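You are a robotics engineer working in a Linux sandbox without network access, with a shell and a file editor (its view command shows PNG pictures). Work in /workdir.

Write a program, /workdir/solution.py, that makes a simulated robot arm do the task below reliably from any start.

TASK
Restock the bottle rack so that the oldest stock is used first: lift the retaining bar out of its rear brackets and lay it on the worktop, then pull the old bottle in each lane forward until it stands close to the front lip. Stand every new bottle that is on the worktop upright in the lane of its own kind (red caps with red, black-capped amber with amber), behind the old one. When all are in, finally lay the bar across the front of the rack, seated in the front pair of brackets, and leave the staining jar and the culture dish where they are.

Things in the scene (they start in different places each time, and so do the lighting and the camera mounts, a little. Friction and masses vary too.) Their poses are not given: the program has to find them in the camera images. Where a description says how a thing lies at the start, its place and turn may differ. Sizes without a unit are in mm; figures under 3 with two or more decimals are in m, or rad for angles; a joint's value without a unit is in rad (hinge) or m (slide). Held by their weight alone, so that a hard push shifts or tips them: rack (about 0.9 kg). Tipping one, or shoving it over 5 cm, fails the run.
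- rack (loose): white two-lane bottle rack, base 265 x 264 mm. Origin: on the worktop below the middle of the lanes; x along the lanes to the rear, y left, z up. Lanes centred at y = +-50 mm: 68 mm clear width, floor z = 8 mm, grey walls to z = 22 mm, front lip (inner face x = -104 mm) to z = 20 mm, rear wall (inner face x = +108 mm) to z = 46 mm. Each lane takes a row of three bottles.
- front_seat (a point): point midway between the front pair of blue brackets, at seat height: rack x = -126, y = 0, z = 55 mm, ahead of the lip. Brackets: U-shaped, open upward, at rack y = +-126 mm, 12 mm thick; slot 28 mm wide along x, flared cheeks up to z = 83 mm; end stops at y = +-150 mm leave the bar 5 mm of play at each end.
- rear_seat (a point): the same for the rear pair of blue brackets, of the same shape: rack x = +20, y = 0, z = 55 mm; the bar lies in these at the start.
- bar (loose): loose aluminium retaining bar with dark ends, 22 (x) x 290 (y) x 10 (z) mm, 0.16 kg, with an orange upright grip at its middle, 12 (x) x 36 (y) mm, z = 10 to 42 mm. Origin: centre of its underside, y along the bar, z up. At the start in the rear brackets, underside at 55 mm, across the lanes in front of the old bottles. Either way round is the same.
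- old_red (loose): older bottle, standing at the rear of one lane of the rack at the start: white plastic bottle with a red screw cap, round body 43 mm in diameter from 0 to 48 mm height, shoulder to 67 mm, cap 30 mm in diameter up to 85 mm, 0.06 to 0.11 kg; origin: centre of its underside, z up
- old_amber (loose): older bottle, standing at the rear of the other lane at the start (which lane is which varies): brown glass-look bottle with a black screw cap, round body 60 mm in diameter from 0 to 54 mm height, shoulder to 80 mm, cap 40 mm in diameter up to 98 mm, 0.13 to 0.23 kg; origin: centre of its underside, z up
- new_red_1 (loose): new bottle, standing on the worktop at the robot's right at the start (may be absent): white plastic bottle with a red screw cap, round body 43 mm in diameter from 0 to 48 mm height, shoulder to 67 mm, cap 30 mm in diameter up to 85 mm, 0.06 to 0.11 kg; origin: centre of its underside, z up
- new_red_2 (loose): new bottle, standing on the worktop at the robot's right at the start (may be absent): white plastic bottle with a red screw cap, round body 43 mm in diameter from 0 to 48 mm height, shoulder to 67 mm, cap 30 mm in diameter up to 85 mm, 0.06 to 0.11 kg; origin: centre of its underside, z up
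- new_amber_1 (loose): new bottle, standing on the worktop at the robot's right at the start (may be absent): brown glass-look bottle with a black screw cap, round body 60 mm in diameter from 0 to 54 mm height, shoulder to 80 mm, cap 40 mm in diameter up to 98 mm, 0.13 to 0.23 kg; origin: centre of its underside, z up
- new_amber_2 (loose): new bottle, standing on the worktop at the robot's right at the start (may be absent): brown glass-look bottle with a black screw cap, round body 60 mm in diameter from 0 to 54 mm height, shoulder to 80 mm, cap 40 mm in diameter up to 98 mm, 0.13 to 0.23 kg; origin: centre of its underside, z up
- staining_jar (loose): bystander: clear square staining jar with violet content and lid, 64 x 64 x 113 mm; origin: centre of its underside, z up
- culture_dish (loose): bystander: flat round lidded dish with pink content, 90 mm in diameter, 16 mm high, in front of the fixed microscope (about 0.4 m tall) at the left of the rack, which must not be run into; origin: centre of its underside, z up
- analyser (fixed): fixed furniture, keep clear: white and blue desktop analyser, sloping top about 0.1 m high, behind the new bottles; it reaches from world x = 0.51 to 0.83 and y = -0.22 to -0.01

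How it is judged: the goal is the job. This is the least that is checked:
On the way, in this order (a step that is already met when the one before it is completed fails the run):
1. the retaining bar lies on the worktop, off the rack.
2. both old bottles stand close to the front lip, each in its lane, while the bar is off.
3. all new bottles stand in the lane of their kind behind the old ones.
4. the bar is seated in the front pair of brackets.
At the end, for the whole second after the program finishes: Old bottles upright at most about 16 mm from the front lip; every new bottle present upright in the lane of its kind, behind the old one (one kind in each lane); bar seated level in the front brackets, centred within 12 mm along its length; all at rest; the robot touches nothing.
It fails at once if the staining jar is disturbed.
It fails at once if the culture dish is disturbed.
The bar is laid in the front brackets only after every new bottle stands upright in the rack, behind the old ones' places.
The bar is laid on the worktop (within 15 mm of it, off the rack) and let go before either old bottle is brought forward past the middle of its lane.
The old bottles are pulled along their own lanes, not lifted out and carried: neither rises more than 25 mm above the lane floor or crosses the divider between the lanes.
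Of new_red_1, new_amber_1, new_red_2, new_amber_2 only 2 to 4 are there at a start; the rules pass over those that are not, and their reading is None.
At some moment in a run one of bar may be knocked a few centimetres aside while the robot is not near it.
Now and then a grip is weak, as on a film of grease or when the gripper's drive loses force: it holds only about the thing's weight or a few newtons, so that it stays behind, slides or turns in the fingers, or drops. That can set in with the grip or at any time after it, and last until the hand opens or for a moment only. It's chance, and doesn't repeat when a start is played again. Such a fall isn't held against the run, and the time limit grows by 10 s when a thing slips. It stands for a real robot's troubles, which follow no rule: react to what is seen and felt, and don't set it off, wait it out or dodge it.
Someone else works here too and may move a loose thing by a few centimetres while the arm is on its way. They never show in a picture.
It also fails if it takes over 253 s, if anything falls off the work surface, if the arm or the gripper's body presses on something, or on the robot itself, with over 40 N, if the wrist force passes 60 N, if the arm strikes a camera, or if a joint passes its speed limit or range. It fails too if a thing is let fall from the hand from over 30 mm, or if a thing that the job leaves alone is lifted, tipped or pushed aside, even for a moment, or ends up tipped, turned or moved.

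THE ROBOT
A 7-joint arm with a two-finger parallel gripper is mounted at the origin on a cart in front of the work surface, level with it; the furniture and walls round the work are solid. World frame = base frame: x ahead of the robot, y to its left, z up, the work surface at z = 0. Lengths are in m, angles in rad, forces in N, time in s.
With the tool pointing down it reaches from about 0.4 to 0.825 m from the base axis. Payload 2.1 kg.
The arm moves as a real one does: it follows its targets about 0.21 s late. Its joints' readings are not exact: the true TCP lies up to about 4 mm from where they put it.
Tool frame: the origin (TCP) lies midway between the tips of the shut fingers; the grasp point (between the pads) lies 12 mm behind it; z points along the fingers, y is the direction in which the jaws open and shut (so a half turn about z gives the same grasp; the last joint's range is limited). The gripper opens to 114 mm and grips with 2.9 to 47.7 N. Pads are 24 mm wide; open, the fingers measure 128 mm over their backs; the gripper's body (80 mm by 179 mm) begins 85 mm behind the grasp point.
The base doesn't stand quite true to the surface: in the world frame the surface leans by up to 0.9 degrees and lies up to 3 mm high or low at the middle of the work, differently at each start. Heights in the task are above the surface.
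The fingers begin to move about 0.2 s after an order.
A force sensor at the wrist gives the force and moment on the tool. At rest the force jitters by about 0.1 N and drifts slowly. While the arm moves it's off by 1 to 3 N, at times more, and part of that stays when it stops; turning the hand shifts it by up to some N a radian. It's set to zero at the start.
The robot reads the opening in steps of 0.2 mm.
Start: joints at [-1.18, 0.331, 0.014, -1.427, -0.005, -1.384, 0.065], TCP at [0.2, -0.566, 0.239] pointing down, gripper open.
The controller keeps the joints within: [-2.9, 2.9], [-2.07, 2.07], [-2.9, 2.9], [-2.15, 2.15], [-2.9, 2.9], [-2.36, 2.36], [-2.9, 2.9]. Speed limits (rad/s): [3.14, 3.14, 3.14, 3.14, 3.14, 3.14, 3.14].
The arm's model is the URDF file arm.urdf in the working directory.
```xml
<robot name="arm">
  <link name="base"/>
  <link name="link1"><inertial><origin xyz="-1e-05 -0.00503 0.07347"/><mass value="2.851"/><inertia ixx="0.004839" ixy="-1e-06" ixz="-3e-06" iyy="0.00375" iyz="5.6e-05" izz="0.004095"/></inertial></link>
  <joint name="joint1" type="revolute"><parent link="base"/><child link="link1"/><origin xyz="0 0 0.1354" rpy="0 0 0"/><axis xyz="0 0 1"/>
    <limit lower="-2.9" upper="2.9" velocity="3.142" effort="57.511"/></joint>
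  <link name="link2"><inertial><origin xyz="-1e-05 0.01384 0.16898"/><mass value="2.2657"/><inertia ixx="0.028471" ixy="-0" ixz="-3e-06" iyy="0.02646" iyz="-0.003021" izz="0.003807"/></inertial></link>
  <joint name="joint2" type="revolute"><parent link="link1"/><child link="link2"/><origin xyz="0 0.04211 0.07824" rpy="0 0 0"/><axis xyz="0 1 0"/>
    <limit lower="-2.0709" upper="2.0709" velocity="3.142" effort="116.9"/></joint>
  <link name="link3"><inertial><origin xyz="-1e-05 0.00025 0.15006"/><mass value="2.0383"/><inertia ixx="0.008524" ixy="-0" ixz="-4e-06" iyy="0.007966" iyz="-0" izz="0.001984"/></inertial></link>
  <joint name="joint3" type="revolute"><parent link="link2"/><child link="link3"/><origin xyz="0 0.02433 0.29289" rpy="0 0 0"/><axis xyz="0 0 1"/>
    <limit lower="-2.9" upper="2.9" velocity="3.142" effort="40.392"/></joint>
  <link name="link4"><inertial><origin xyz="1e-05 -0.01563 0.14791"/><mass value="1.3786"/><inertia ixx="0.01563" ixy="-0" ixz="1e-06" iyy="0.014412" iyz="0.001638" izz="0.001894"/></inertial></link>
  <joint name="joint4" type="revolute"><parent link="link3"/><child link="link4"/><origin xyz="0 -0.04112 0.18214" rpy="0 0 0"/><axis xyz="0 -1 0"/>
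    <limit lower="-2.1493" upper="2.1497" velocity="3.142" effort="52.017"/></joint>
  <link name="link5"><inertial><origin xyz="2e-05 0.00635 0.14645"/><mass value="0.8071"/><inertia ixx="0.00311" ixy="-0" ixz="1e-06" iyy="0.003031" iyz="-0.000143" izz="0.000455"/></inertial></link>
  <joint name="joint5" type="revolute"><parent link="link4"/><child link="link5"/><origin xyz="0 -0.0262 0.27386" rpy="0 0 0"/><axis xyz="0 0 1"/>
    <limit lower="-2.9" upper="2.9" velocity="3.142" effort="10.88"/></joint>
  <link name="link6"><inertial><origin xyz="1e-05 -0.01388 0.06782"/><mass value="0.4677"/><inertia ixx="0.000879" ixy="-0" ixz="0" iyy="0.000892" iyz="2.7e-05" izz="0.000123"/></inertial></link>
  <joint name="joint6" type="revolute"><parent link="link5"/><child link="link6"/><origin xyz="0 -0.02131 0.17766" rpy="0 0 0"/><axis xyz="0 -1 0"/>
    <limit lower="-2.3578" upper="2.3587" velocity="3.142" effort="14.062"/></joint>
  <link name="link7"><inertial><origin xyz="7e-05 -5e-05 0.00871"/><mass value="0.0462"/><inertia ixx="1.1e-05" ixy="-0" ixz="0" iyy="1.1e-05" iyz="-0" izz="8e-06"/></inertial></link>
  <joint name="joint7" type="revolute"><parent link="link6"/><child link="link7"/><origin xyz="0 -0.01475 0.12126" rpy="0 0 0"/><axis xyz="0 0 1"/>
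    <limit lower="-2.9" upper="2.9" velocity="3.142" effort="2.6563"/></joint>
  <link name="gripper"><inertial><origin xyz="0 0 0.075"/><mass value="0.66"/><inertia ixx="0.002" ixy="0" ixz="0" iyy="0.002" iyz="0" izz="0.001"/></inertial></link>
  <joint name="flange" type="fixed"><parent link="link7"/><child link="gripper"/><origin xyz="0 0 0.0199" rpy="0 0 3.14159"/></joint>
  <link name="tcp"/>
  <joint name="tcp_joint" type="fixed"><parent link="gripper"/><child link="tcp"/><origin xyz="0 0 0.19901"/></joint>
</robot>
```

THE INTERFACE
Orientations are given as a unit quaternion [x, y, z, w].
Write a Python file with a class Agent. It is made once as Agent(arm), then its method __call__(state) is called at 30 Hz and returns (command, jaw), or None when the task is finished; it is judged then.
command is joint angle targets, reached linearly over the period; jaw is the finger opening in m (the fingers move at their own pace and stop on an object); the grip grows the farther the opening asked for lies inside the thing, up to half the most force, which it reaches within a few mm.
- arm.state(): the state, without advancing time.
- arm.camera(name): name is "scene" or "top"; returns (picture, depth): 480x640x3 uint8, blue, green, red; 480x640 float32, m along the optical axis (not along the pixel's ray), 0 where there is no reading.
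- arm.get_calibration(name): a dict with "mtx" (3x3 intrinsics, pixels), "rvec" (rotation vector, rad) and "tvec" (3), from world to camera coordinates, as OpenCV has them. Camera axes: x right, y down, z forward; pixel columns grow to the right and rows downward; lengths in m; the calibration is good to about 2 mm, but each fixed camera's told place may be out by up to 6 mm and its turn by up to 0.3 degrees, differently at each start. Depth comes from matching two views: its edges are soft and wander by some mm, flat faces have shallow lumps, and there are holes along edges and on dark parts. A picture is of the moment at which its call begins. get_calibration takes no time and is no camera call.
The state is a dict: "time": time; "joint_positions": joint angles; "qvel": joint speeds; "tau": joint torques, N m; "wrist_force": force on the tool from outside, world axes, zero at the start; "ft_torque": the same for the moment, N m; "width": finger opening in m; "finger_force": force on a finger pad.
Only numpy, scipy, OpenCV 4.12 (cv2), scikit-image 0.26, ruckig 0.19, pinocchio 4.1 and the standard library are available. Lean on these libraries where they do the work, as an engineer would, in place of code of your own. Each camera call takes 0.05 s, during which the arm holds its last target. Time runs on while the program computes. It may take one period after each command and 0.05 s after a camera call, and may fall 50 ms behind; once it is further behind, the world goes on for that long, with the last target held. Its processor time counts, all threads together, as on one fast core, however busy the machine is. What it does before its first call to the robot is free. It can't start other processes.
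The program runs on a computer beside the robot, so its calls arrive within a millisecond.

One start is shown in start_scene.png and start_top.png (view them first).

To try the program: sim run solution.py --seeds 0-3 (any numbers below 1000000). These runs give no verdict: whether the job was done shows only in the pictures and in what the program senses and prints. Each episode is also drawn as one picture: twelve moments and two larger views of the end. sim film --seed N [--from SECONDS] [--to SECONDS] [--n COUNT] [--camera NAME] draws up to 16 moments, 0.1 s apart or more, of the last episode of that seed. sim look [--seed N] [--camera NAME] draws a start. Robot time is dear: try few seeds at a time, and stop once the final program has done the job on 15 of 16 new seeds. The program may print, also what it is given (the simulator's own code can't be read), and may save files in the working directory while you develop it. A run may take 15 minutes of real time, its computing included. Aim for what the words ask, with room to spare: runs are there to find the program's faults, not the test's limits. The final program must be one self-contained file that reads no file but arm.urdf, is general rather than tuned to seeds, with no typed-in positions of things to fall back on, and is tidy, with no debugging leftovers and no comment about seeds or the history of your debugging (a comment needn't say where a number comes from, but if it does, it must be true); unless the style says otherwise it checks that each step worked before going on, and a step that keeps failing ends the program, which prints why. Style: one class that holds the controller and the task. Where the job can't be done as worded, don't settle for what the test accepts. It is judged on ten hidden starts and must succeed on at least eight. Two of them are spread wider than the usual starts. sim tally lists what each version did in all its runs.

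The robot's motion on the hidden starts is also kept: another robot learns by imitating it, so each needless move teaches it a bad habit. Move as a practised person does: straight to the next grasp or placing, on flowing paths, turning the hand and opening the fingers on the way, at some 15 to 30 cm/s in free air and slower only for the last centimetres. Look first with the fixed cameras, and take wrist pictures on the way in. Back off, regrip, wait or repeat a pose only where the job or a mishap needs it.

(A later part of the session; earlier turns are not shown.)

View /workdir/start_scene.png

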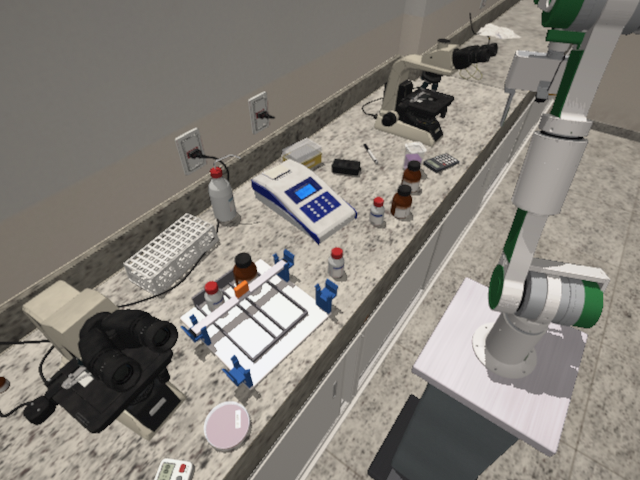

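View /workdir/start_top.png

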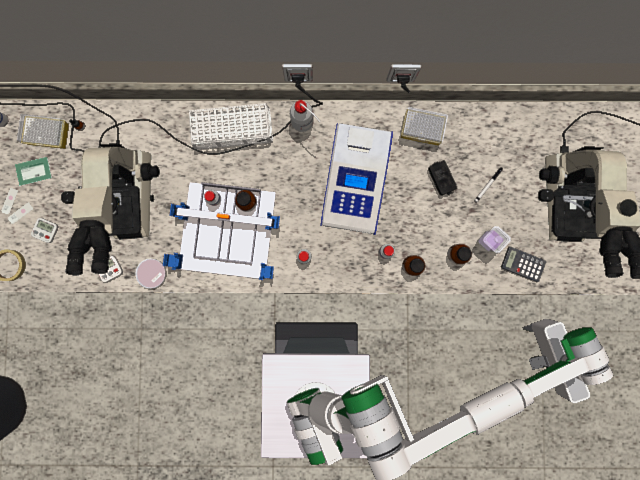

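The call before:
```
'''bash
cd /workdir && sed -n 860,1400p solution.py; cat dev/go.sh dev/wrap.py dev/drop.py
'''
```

```text
        for name in CAMERAS:
            self._mark_hand(self._view(name))
            yield from self._wait(.15)
        self._calibrate()

    # ------------------------------------------------------------------ pictures

    def _view(self, name):
        """A picture, with the mask of what the arm does not hide and the colour of the light."""
        state = self.arm.state()
        picture, depth = self.arm.camera(name)
        view = Record(name=name, picture=picture, depth=depth, q=np.array(state["joint_positions"]))
        tool, half = self._tool(view.q), state["width"] / 2
        fingers = [box((-.013, .013), (s * half, s * (half + .011)), (-.097, 0)) for s in (1, -1)]
        solids = [s @ tool.rotation.T + tool.translation for s in BODY + fingers]
        shoulder, elbow, wrist, flange = (self.data.oMi[i].translation for i in (2, 4, 6, 7))
        motor = self.data.oMi[6].act(np.array([0, .05, 0]))
        for a, b, radius in (shoulder, elbow, .09), (elbow, motor, .06), (elbow, wrist, .06), (wrist, flange, .045):
            solids.append(np.vstack([a + radius * BALL, b + radius * BALL]))
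        if self.held:
            rotation = tool.rotation @ DOWN
            origin = tool.act(np.array([0, 0, -PAD_BACK])) + rotation @ self.grip.offset
            rotation = rotation @ turn(-self.grip.twist, self.grip.tilt)
            solids += [s @ rotation.T + origin for _, part in self.held.parts for s in part]
        view.open = np.ones(depth.shape, np.uint8)
        for solid in solids:
            self._draw(view.open, self._pixels(name, solid), 0)
        view.open = cv2.erode(view.open, np.ones((3, 3), np.uint8))
        u, v = self._indices(name, np.insert(GRID[20:-20:3, 20:-40:3], 2, 0, axis=-1).reshape(-1, 3))
        view.white = np.median(picture[v, u][view.open[v, u] > 0], axis=0) / (.88, .94, 1)  # the worktop is beige
        return view

    def _indices(self, name, points):
        return np.moveaxis(np.clip(self._pixels(name, points) + .5, 0, (639, 479)).astype(int), -1, 0)

    @staticmethod
    def _draw(canvas, pixels, value):
        cv2.fillConvexPoly(canvas, cv2.convexHull(np.round(pixels * 16).astype(np.int32)), value, cv2.LINE_8, 4)

    @staticmethod
    def _colour(view, colour, window=np.s_[:, :]):
        """How much each pixel has of a colour, from 0 to 1."""
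        b, g, r = cv2.split(view.picture[window].astype(np.float32) / view.white.astype(np.float32))
        shares = {"blue": lambda: ((b - r) / (b + .1) - .05) / .45,
                  "red": lambda: ((r - g - 2 * np.maximum(g - b, 0)) / (r + .1) - .05) / .45,
                  "orange": lambda: np.minimum((np.minimum(r - g, 1.6 * (g - b)) / (r + .1) - .10) / .15,
                                               (r - .3) / .15),
                  "dark": lambda: (.60 - np.maximum(g, b)) / .25,
                  "brown": lambda: np.minimum(((r - b) / (r + .05) - .16) / .22, (.75 - g) / .2),
                  "black": lambda: share("dark") - share("brown"),
                  "pale": lambda: np.minimum((b / (r + .01) - .89) / .06, 1) - share("blue") - share("dark"),
                  "violet": lambda: ((r + b) / 2 - g - .01) / .03 - 9 * share("blue"),
                  "label": lambda: share("brown") + share("pale")}

        def share(name):
            return np.clip(shares[name](), 0, 1)

        return share(colour)

    def _cloud(self, view, depth):
        """Worktop-frame points for every second pixel."""
        v, u = np.mgrid[:480:2, :640:2]
        rays = np.dstack([u, v, np.ones_like(u)]) @ np.linalg.inv(self.projection[view.name][:, :3]).T
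        return rays * depth[::2, ::2, None] + self.eye[view.name]

    @staticmethod
    def _surface(points):
        """The plane (slope x, slope y, height at the middle) that the bare worktop has in a depth picture."""
        points = points[(np.abs(points - (.6, 0, 0)) < (.23, .65, .03)).all(-1)][::4]
        basis, keep = np.c_[points[:, 0] - .55, points[:, 1], np.ones(len(points))], np.s_[:]
        for band in .012, .008, .006, .006:
            plane = np.linalg.lstsq(basis[keep], points[keep, 2], rcond=None)[0]
            keep = np.abs(basis @ plane - points[:, 2]) < band
        return plane

    def _relief(self, view):
        """Give a view the height of each pixel above the worktop, and the points of every second pixel."""
        nearest = cv2.erode(np.where(view.depth > 0, view.depth, np.float32(9)), np.ones((5, 5)))
        points = self._cloud(view, cv2.medianBlur(np.where(view.depth > 0, view.depth, nearest), 5))
        slope_x, slope_y, height = self._surface(points)
        points[..., 2] -= slope_x * (points[..., 0] - .55) + slope_y * points[..., 1] + height
        view.heights = cv2.warpAffine(points[..., 2].astype(np.float32), 2 * np.eye(2, 3), (640, 480))
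        view.points = points

    def _map_clutter(self, top):
        """Refresh the points of all that is not a known thing, keeping those that the arm or a thing hides."""
        shown = cv2.erode(self._unclaimed(top), np.ones((9, 9), np.uint8)) > 0
        on_bench = ((top.points[..., :2] > GRID[0, 0]) & (top.points[..., :2] < GRID[-1, -1])).all(-1)
        fresh = top.points[on_bench & (top.points[..., 2] > .016) & shown[::2, ::2]]
        rack = np.abs(self._on_rack(fresh) - (-.015, 0, 0)) < (.14, .14, .04)
        u, v = self._indices("top", self.clutter)
        self.clutter = np.vstack([self.clutter[~shown[v, u]], fresh[~rack.all(1)]])

    @staticmethod
    def _cells(points):
        index = np.round((points[..., :2] - GRID[0, 0]) / CELL).astype(int)
        return tuple(np.moveaxis(np.clip(index, 0, np.array(GRID.shape[:2]) - 1), -1, 0))

    def _plan_view(self, image, z):
        """A top-camera image laid onto the plan, for things at height z."""
        probes = self._pixels("top", np.insert(GRID, 2, z, axis=-1)).astype(np.float32)
        return cv2.remap(image, probes, None, cv2.INTER_LINEAR)

    # ------------------------------------------------------------------ keeping track of things

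    @staticmethod
    def _placed(thing, points):
        return points @ turn(thing.yaw, thing.lean).T + thing.at

    def _silhouette(self, name, thing, solids, corner, size):
        """A soft picture of some of a thing's solids, in a window of a camera's image."""
        canvas = np.zeros(size[::-1] * 4, np.uint8)
        for solid in solids:
            self._draw(canvas, (self._pixels(name, self._placed(thing, solid)) - corner + .5) * 4 - .5, 255)
        canvas = cv2.resize(canvas, tuple(size), interpolation=cv2.INTER_AREA)
        return cv2.GaussianBlur(canvas / np.float32(255), (0, 0), .7)

    def _usable(self, view, thing, colour, centre, window):
        """The pixels of a window where nothing hides a part or can be mistaken for it."""
        eye, projection = self.eye[view.name], self.projection[view.name]
        depth = view.depth[window]
        margin = .12 if view.name == "top" else .065 if colour == "brown" else .05
        usable = view.open[window] & ~((depth > 0) & (depth < projection[2] @ np.r_[centre, 1] - margin))
        corner, distance = (window[1].start, window[0].start), np.linalg.norm(centre[:2] - eye[:2])
        for other in self.things:
            if other in (thing, self.held) or other.lost or np.linalg.norm(other.at - centre) > .35:
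                continue
            for other_colour, solids in other.parts:
                for solid in (self._placed(other, s) for s in solids):
                    hides = (np.linalg.norm(solid.mean(0)[:2] - eye[:2]) < distance
                             and solid[:, 2].max() > centre[2] - .015)
                    if hides or other_colour in (colour, *MATCHED[colour]):
                        self._draw(usable, self._pixels(view.name, solid) - corner, 0)
        return usable.astype(np.float32)

    def _match(self, view, thing, part, reach):
        """Slide a part's silhouette over the picture: a mark, None if it is hidden, False if it is not there."""
        colour, solids = part
        middle = np.vstack(solids).mean(0)
        centre = self._placed(thing, middle)
        outline = self._pixels(view.name, self._placed(thing, np.vstack(solids)))
        slack = int(reach / np.linalg.norm(centre - self.eye[view.name]) * self.told[view.name]["mtx"][0, 0]) + 2
        corner = outline.min(0).astype(int) - 4
        size = outline.max(0).astype(int) + 6 - corner
        (u0, v0), (u1, v1) = corner - slack, corner + size + slack
        if min(u0, v0) < 0 or u1 > 640 or v1 > 480:
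            return None
        shape = self._silhouette(view.name, thing, solids, corner, size)
        care = (cv2.dilate(shape, np.ones((5, 5))) > .3).astype(np.float32)
        if "label" in dict(thing.parts):  # a label may face any way, so the body below the shoulder is no evidence
            body = self._silhouette(view.name, thing, dict(thing.parts)["label"], corner, size)
            care[(body > shape + .05) | ((body > .9) & (shape < .9))] = 0
        if colour == "dark" and view.name == "scene":  # from the side much is dark; the cap against the glass is surer
            colour, shape = "brown", shape * (1 - self._silhouette(view.name, thing, solids[:1], corner, size))
        window = np.s_[v0:v1, u0:u1]
        usable = self._usable(view, thing, colour, centre, window)
        seen = self._colour(view, colour, window) * usable

        def slide(image, template):
            return cv2.matchTemplate(image, template * care, cv2.TM_CCORR)

        shown, overlap, whole = slide(usable, shape ** 2) + 1e-3, slide(seen, shape), (care * shape ** 2).sum()
        strength = np.clip(overlap / shown, .55, 1)
        misfit = (slide(seen ** 2, 1) / strength ** 2 - 2 * overlap / strength + shown) / shown
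        misfit[shown < .3 * whole] = 9
        row, column = np.unravel_index((misfit + .15 * (1 - shown / whole)).argmin(), misfit.shape)
        if misfit[row, column] > .4:
            glimpsed = view.name == "scene" and overlap[slack, slack] > .2 * shown[slack, slack]
            return None if glimpsed or shown[slack, slack] < .6 * whole else False

        patch = np.s_[row:row + size[1], column:column + size[0]]
        gradient = np.stack(np.gradient(shape)[::-1], -1)
        basis = (np.dstack([-gradient, shape]) * (care * usable[patch])[..., None]).reshape(-1, 3)
        *fine, gain = np.linalg.lstsq(basis, seen[patch].ravel(), rcond=None)[0]
        shift = np.array([column, row]) - slack + np.clip(np.array(fine) / gain, -1.5, 1.5)
        support = basis[:, :2].T @ basis[:, :2] / ((gradient ** 2).sum() / 2) + 1e-3 * np.eye(2)
        if np.linalg.eigvalsh(support)[0] < .08:  # too little of its outline shows
            return None
        return Record(camera=view.name, point=middle, pixel=self._pixels(view.name, centre) + shift,
                      weight=np.linalg.cholesky(support).T / (PIXEL_NOISE * (2 if thing.kind == "amber" else 1)))

    def _matches(self, thing, views, reach):
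        return [self._match(view, thing, part, reach) for view in views for part in thing.parts if part[0] in MATCHED]

    def _fit(self, thing):
        """Move a thing, at its present height, to agree with its marks; returns the worst miss that is left."""
        if not thing.marks:
            return 0.
        points, start = np.array([m.point for m in thing.marks]), np.r_[thing.at[:2], thing.yaw]

        def misses(x):
            placed = points @ turn(x[2], thing.lean).T + (x[0], x[1], thing.at[2])
            return np.r_[self._misses(thing.marks, placed, self.projection), (x - start) / (.05, .05, .1)]

        fit = least_squares(misses, start, method="lm", xtol=1e-4)
        thing.at, thing.yaw = np.r_[fit.x[:2], thing.at[2]], fit.x[2]
        return np.abs(fit.fun).max()

    def _locate(self, thing, views, reach):
        """Refresh a thing's place: True if it was seen, None if it is hidden, False if it is gone."""
        before, agrees = (thing.at, thing.yaw, thing.marks), False
        for reach in (reach, .005):
            results = self._matches(thing, views, reach)
            thing.marks = [m for m in results if m]
            found = len(thing.marks) >= (3 if thing is self.rack else 1)
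            if not found:
                break
            agrees = self._fit(thing) < 8
        if found and agrees and self._stands(thing, views[0], results[0]):
            if thing is self.bar:
                self._orient_bar(views)
            return True
        thing.at, thing.yaw, thing.marks = before
        return False if found or results.count(False) > (thing is self.rack) else None

    def _stands(self, thing, view, mark):
        """Whether the top camera, if it has a say, finds a bottle as tall as a standing one."""
        if view.name != "top" or thing.kind in ("rack", "bar") or thing.lean or mark is None:
            return True
        u, v = self._indices("top", self._placed(thing, np.array([0, 0, thing.height])))
        return bool(mark) and view.heights[v - 4:v + 5, u - 4:u + 5].max() > thing.at[2] + thing.height - .030

    def _orient_bar(self, views):
        """Turn the bar about its grip until its long sides lie on edges in the pictures."""
        bar = self.bar
        if self._seated(FRONT_SEAT) or self._seated(REAR_SEAT):
            bar.yaw += wrap(self.rack.yaw + np.pi / 2 - bar.yaw)
        elif not bar.rough:
            yaws = bar.yaw + np.radians(np.arange(-45, 45.1, .75))
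            strips = box((-.016, -.007, .016, .007), np.r_[-.135:-.03:24j, .03:.135:24j], [.010])[:, [1, 0, 2]]
            points = (Rotation.from_euler("z", yaws[:, None]).as_matrix() @ strips.T).transpose(0, 2, 1) + bar.at
            score = 0
            for view in views:
                probes = self._pixels(view.name, points).astype(np.float32)
                colours = np.log(cv2.remap(view.picture, probes, None, cv2.INTER_LINEAR) + 20.)
                step = np.diff(colours.reshape(len(yaws), 2, 2, -1, 3), axis=2)[:, :, 0]
                shown = cv2.remap(view.open, probes, None, cv2.INTER_NEAREST).reshape(len(yaws), 2, 2, -1).min(2)
                edge = np.clip(step[..., 0], -.1, .15) + np.clip(2 * (step[..., 0] - step[..., 2]), -.1, .2)
                score = score + (edge * shown).sum((1, 2))
            if score.max() > 4:
                bar.yaw = yaws[ndimage.gaussian_filter1d(score, 1).argmax()]

    def _track(self, thing, views):
        """Locate a thing, some centimetres afield if need be; what stands on the rack moves with the rack."""
        riders = [(t, self._on_rack(t.at), t.yaw - thing.yaw) for t in self.things
                  if thing is self.rack and t not in (thing, self.held) and self._over_rack(t.at)]
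        points = np.array([s.mean(0) for _, solids in thing.parts for s in solids])
        before, places = (thing.at, thing.yaw, thing.marks), self._placed(thing, points)
        seen = self._locate(thing, views, .012)
        seen = seen or self._locate(thing, views, .04 if seen is None else .09)
        shift = np.linalg.norm(self._placed(thing, points) - places, axis=1).max()
        if shift > (.004 if thing is self.rack else .011):
            for rider, place, twist in riders:
                rider.at, rider.yaw, rider.marks = self._from_rack(*place), thing.yaw + twist, []
            if thing is self.bar and not (thing.rough or self._rests()):
                return False
        elif all(m.camera == "scene" for m in thing.marks):  # too slight a change to trust the side view alone
            thing.at, thing.yaw, thing.marks = before
        return seen

    def _look(self, but=None, insist=None):
        """Refresh all that the two cameras can see; a thing that is insisted on is lost unless it is seen."""
        views = [self._view(name) for name in CAMERAS]
        if len(self.hand_marks) < 24:
            for view in views:
                self._mark_hand(view)
            self._calibrate()
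        self._relief(views[0])
        for thing in self.things:
            if thing is not but and not thing.lost:
                seen = self._track(thing, views)
                u, v = self._indices("top", thing.at)
                if thing is insist:
                    thing.lost = not seen or thing.rough
                elif seen is False and views[0].open[v, u]:
                    thing.lost = True
        if not any(t.lost for t in self.things) and not (but and self.job[0] == self._stand_up):
            self._map_clutter(views[0])
        return views

    def _glance(self, thing):
        """A last look from the side before the hand goes down, in case a thing has been moved."""
        views = [self._view("scene")]
        if thing is not self.rack and self._over_rack(thing.at):
            self._track(self.rack, views)
        return self._track(thing, views)

    # ------------------------------------------------------------------ finding things afresh

    def _survey(self):
        """Find everything from the start pose."""
        views = top, _ = [self._view(name) for name in CAMERAS]
        slope_x, slope_y, _ = np.mean([self._surface(self._cloud(v, v.depth)) for v in views], axis=0)
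        self.expected_errors[12:14] = self.errors[12:14] = slope_y, -slope_x
        self._apply_calibration()
        self._relief(top)

        self.rack = self._add("rack", *self._find_rack(top))
        self.bar = self._add("bar", self._from_rack(REAR_SEAT, 0, SEAT_Z), self.rack.yaw + np.pi / 2)
        for thing in self.things:
            self._locate(thing, [top], .015)
        self.bottles = self._find_bottles(top)
        for reach in .025, .008:
            for thing in self.things:
                thing.marks = [m for m in self._matches(thing, views, reach) if m]
            if len(self.rack.marks) < 4 or not self.bar.marks:
                raise Failure("the rack with its bar is not in sight")
            self.landmarks = [Record(**vars(t)) for t in self.things if t.marks]
            self._calibrate()
        self._mark_hand(top)
        self.bar.yaw = self.rack.yaw + np.pi / 2

        self.lanes = {}
        for bottle in self.bottles:
            bottle.old = self._over_lanes(bottle.at)
            bottle.name = f"{'old' if bottle.old else 'new'} {bottle.kind} bottle"
            if bottle.old:
                self.lanes[bottle.kind] = np.copysign(LANE_Y, self._on_rack(bottle.at)[1])
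        if sorted(self.lanes.values()) != [-LANE_Y, LANE_Y]:
            raise Failure("the rack does not show one old bottle of each kind, one in each lane")

        self._map_clutter(top)
        unclaimed = self._unclaimed(top)
        self.backdrop = {colour: cv2.dilate(self._colour(top, colour) * unclaimed, np.ones((5, 5)))
                         for colour in ("orange", "red", "dark")}
        self.litter = cv2.blur(self._plan_view(self._colour(top, "dark") * unclaimed, 0), (2, 2)) > .8
        dish_and_jar = cv2.blur(self._plan_view(self._colour(top, "violet") * unclaimed, .03), (7, 7)) > .6
        brink = ndimage.binary_opening(self._plan_view(top.heights, 0) < -.03, iterations=2)
        self.delicate = ndimage.binary_dilation(dish_and_jar, iterations=5) | brink

    def _add(self, kind, at, yaw=0.):
        """Enter a thing.  It is `rough` while it lies in a way that can only be measured roughly."""
        self.things.append(Record(**vars(KINDS[kind]), kind=kind, name=kind, at=at, yaw=yaw, lean=0., marks=[],
                                  old=False, lost=False, rough=False))
        return self.things[-1]

    def _unclaimed(self, view):
        """The pixels that show neither the arm nor a thing whose place is known."""
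        mask = view.open.copy()
        for thing in self.things:
            for solid in (s for _, solids in thing.parts for s in solids if not thing.lost):
                self._draw(mask, self._pixels(view.name, self._placed(thing, solid)), 0)
        return cv2.erode(mask, np.ones((3, 3), np.uint8))

    def _find_rack(self, top):
        """The pose that puts blue under all four brackets."""
        blue = cv2.GaussianBlur(self._plan_view(self._colour(top, "blue"), SEAT_Z), (0, 0), 3)
        spots, options = GRID[::2, ::2].reshape(-1, 2), []
        for yaw in np.arange(-.7, .71, .035):
            offsets = (box((FRONT_SEAT, REAR_SEAT), (-.138, .138), [0]) @ turn(yaw).T)[:, :2]
            near = spots[blue[self._cells(spots + offsets[0])] > .2]
            if len(near):
                score = blue[self._cells(near[:, None] + offsets)].prod(1)
                options.append((score.max(), *near[score.argmax()], yaw))
        score, x, y, yaw = max(options, default=[0] * 4)
        if score < .005:
            raise Failure("the rack is not in sight")
        return np.array([x, y, 0]), yaw

    def _find_bottles(self, top):
        """Every upright bottle within reach."""
        found = []
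        for kind, z, blur in ("red", .082, 2), ("amber", .075, 4):
            share = cv2.GaussianBlur(self._plan_view(self._colour(top, KINDS[kind].colour), z), (0, 0), blur)
            height = self._plan_view(top.heights, z)
            fits = (ndimage.maximum_filter(height, 5) > .05) & (ndimage.maximum_filter(height, 15) < .15)
            peaks = (share == ndimage.maximum_filter(share, 9)) & (share > .4) & fits
            for spot in GRID[peaks & (np.linalg.norm(GRID, axis=-1) < .83)]:
                if all(np.linalg.norm(b.at[:2] - spot) > .035 for b in found):
                    found.append(self._add(kind, np.r_[spot, FLOOR * self._over_rack(np.r_[spot, 0])]))
        for bottle in found[:]:
            if not self._locate(bottle, [top], .015):
                self.things.remove(bottle)
                found.remove(bottle)
        return found

    def _register(self, thing, views):
        """Find a lost thing by its colour, then its pose by laying its skin onto both cameras' colour and relief."""
        top = views[0]
        if thing is self.rack:
            thing.at, thing.yaw = self._find_rack(top)
            thing.lost = not self._locate(thing, views, .015)
            return not thing.lost
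        fresh = np.maximum(self._colour(top, thing.colour) - self.backdrop[thing.colour], 0) * self._unclaimed(top)
        if thing.colour != "red":
            fresh *= top.heights > .03 if thing.colour == "dark" else top.picture[..., 2] > .6 * top.white[2]
        share = cv2.GaussianBlur(self._plan_view(fresh, .05), (0, 0), 3 if thing.colour == "dark" else 1.5)
        if share.max() < .3:
            return False
        nearness = 1 / (1 + np.linalg.norm(GRID - thing.at[:2], axis=-1) * (10 if thing.old else 1))
        seed = GRID.reshape(-1, 2)[(share * (share > .25) * nearness).argmax()]

        self._relief(views[1])
        pivot = np.array([0, 0, .7 * thing.height])
        hull = np.vstack([s for _, solids in thing.parts for s in solids]) - pivot
        shown = {"top": self._unclaimed(top), "scene": views[1].open}
        floor = np.zeros(GRID.shape[:2])
        np.maximum.at(floor, self._cells(self.clutter), self.clutter[:, 2] - .006)
        floor = ndimage.grey_erosion(ndimage.grey_closing(floor, 3), 3)
        floor[self._cells(self._rack_area((LIP, REAR_WALL), LANE_Y + LANE_HALF))] = FLOOR
        maps = [{colour: cv2.GaussianBlur(self._colour(view, colour), (0, 0), .8) for colour, _, _ in thing.skin}
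                for view in views]

        def misfit(x):
            x = x.reshape(5, -1)
            rotations = Rotation.from_euler("ZY", x[3:].T).as_matrix().transpose(0, 2, 1)
            total = weights = 0
            for (view, colours), (colour, points, normals) in product(zip(views, maps), thing.skin):
                placed = (points - pivot) @ rotations + x[:3].T[:, None]
                sight = self.eye[view.name] - np.r_[seed, .05]
                facing = np.clip(4 * normals @ rotations @ sight / np.linalg.norm(sight), 0, 1)
                u, v = self._indices(view.name, placed)
                above = view.heights[v, u] - placed[..., 2]
                cost = 1 - colours[colour][v, u] + .6 * np.minimum(np.abs(above + .006) / .03, 1)
                hidden = (shown[view.name][v, u] == 0) | (above > .03)
                total = total + (facing * np.where(hidden, .9, cost)).sum(1)
                weights = weights + facing.sum(1)
            placed = hull @ rotations + x[:3].T[:, None]
            return total / weights + 20 * np.maximum(floor[self._cells(placed)] - placed[..., 2], 0).max(1)

        near = [(c - .04, c + .04) for c in seed] + [(.01, .17)]
        leans = (-.6, .6) if thing is self.bar else (.6, 2.1)
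        sectors = [[(yaw - 1., yaw + 1.), leans] for yaw in np.arange(4) * np.pi / 2] + [[(-np.pi, np.pi), (0, .6)]]
        fit = min((differential_evolution(misfit, near + sector, popsize=14, maxiter=50, polish=False, rng=0,
                                          vectorized=True, updating="deferred") for sector in sectors),
                  key=lambda fit: fit.fun)
        self.fit = fit
        if fit.fun > .95:
            return False
        thing.yaw, thing.lean, thing.marks, thing.lost = *fit.x[3:], [], False
        thing.at = fit.x[:3] - turn(thing.yaw, thing.lean) @ pivot
        self._settle(thing, views)
        return True

    def _settle(self, thing, views):
        """Take a roughly registered thing as standing or lying flat on its support, if it nearly does."""
        middle = np.array([0, 0, .6 * thing.height])
        centre, is_bar = self._placed(thing, middle), thing is self.bar
        support = self._over_rack(centre) * (SEAT_Z if is_bar else FLOOR)
        rough = thing.at, thing.yaw, thing.lean
        if abs(thing.lean) < (.08 if is_bar else .35) and abs(thing.at[2] - support) < .012:
            thing.at, thing.lean, thing.rough = np.r_[centre[:2], support], 0., False
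            if self._locate(thing, views, .012) and (not is_bar or self._rests()):
                return
        thing.at, thing.yaw, thing.lean = rough
        thing.rough, thing.marks = True, []
        if not is_bar and abs(thing.lean - np.pi / 2) < .25 and centre[2] < support + thing.width / 2 + .007:
            thing.lean = np.pi / 2
            thing.at = np.r_[centre[:2], support + thing.width / 2] - turn(thing.yaw, thing.lean) @ middle
cd /workdir; cat solution.py dev/wrap.py $2 > dev/logged.py; sim run dev/logged.py --seeds $1

import pickle as _pk, time as _time, os as _os
np.set_printoptions(linewidth=200,suppress=True,precision=1)
_Base=Agent
class _Arm:
    def __init__(s,arm,log): s.a=arm;s.log=log
    def state(s): return s.a.state()
    def get_calibration(s,n): return s.a.get_calibration(n)
    def camera(s,n):
        st=s.a.state();r=s.a.camera(n);s.log['views'].append((n,st,r));return r
class Agent(_Base):
    def __init__(s,arm):
        s.log=dict(views=[],ticks=[],ev=[],cal={n:arm.get_calibration(n) for n in CAMERAS});super().__init__(_Arm(arm,s.log))
    def ev(s,k):
        s.log['ev'].append((s.state['time'],k,len(s.log['views']),s.errors.copy(),[{a:b for a,b in vars(t).items() if a not in('marks','parts','skin')} for t in s.things],getattr(s,'pose',np.zeros(5)).copy()))
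    def _track(s,t,v):
        t.seen=super()._track(t,v);return t.seen
    def _register(s,t,v):
        r=super()._register(t,v);s.ev('reg');print('reg',r,t.at*1e3,np.degrees([t.yaw,t.lean]),t.rough,'%.2f'%s.fit.fun if hasattr(s,'fit') else '');return r
    def _look(s,*a,**k):
        r=super()._look(*a,**k);s.ev('look');return r
    def _glance(s,*a,**k):
        try: return super()._glance(*a,**k)
        finally: s.ev('check')
    def _calibrate(s):
        super()._calibrate();s.ev('cal')
    def __call__(s,st):
        try: r=super().__call__(st)
        except Exception:
            import traceback;print(traceback.format_exc());r=None
        if r is not None: s.log['ticks'].append((st,r[0].copy(),r[1],s.pose.copy(),s.held.name if s.held else ''))
        else:
            s.log['hm']=[vars(m) for m in s.hand_marks]
            f='/workdir/data/run_%d.pkl'%(int(s.log['cal']['top']['tvec'][0]*1e7)%100000);V=s.log.pop('views');s.log['nv']=len(V);_pk.dump(s.log,open(f,'wb'));print(f)
            for i in range(0,len(V),25): _pk.dump(V[i:i+25],open(f+'.%d'%(i//25),'wb'))
            for t in s.things[1:]: print('  ',t.name,s._on_rack(t.at)*1e3,getattr(t,'seen',0),'LOST'*t.lost)
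        return r
_L=Agent
class Agent(_L):
    n=0;was=None;t0=None;done=False
    def __call__(s,st):
        r=super().__call__(st)
        if r is None: return r
        g=np.random.default_rng(int(s.log['cal']['top']['tvec'][0]*1e7)%100000+SALT);which=g.choice(WHICH);frac=g.uniform(.15,1.05)
        h=s.held
        if h is not None and h is not s.was and not h.old: s.n+=1;s.d0=0
        s.was=h
        if h is not None and not h.old and not s.done and (s.n==which or which==9 and s.job[0].__name__=='_seat'):
            s.d0=max(s.d0,s._to_go())
            if s.d0>.05 and s._to_go()<=max(s.d0*(1-frac),.004) and s.t0 is None: s.t0=st['time'];print('forced drop',h.name,'%.1f'%s.t0,'frac %.2f'%frac)
        if s.t0 is not None and not s.done:
            if st['time']>s.t0+.22: s.done=True
            else: return r[0],st['width']+.002 if st['time']<s.t0+.1 else s.w0 
        s.w0=st['width']+.003
        return r
```

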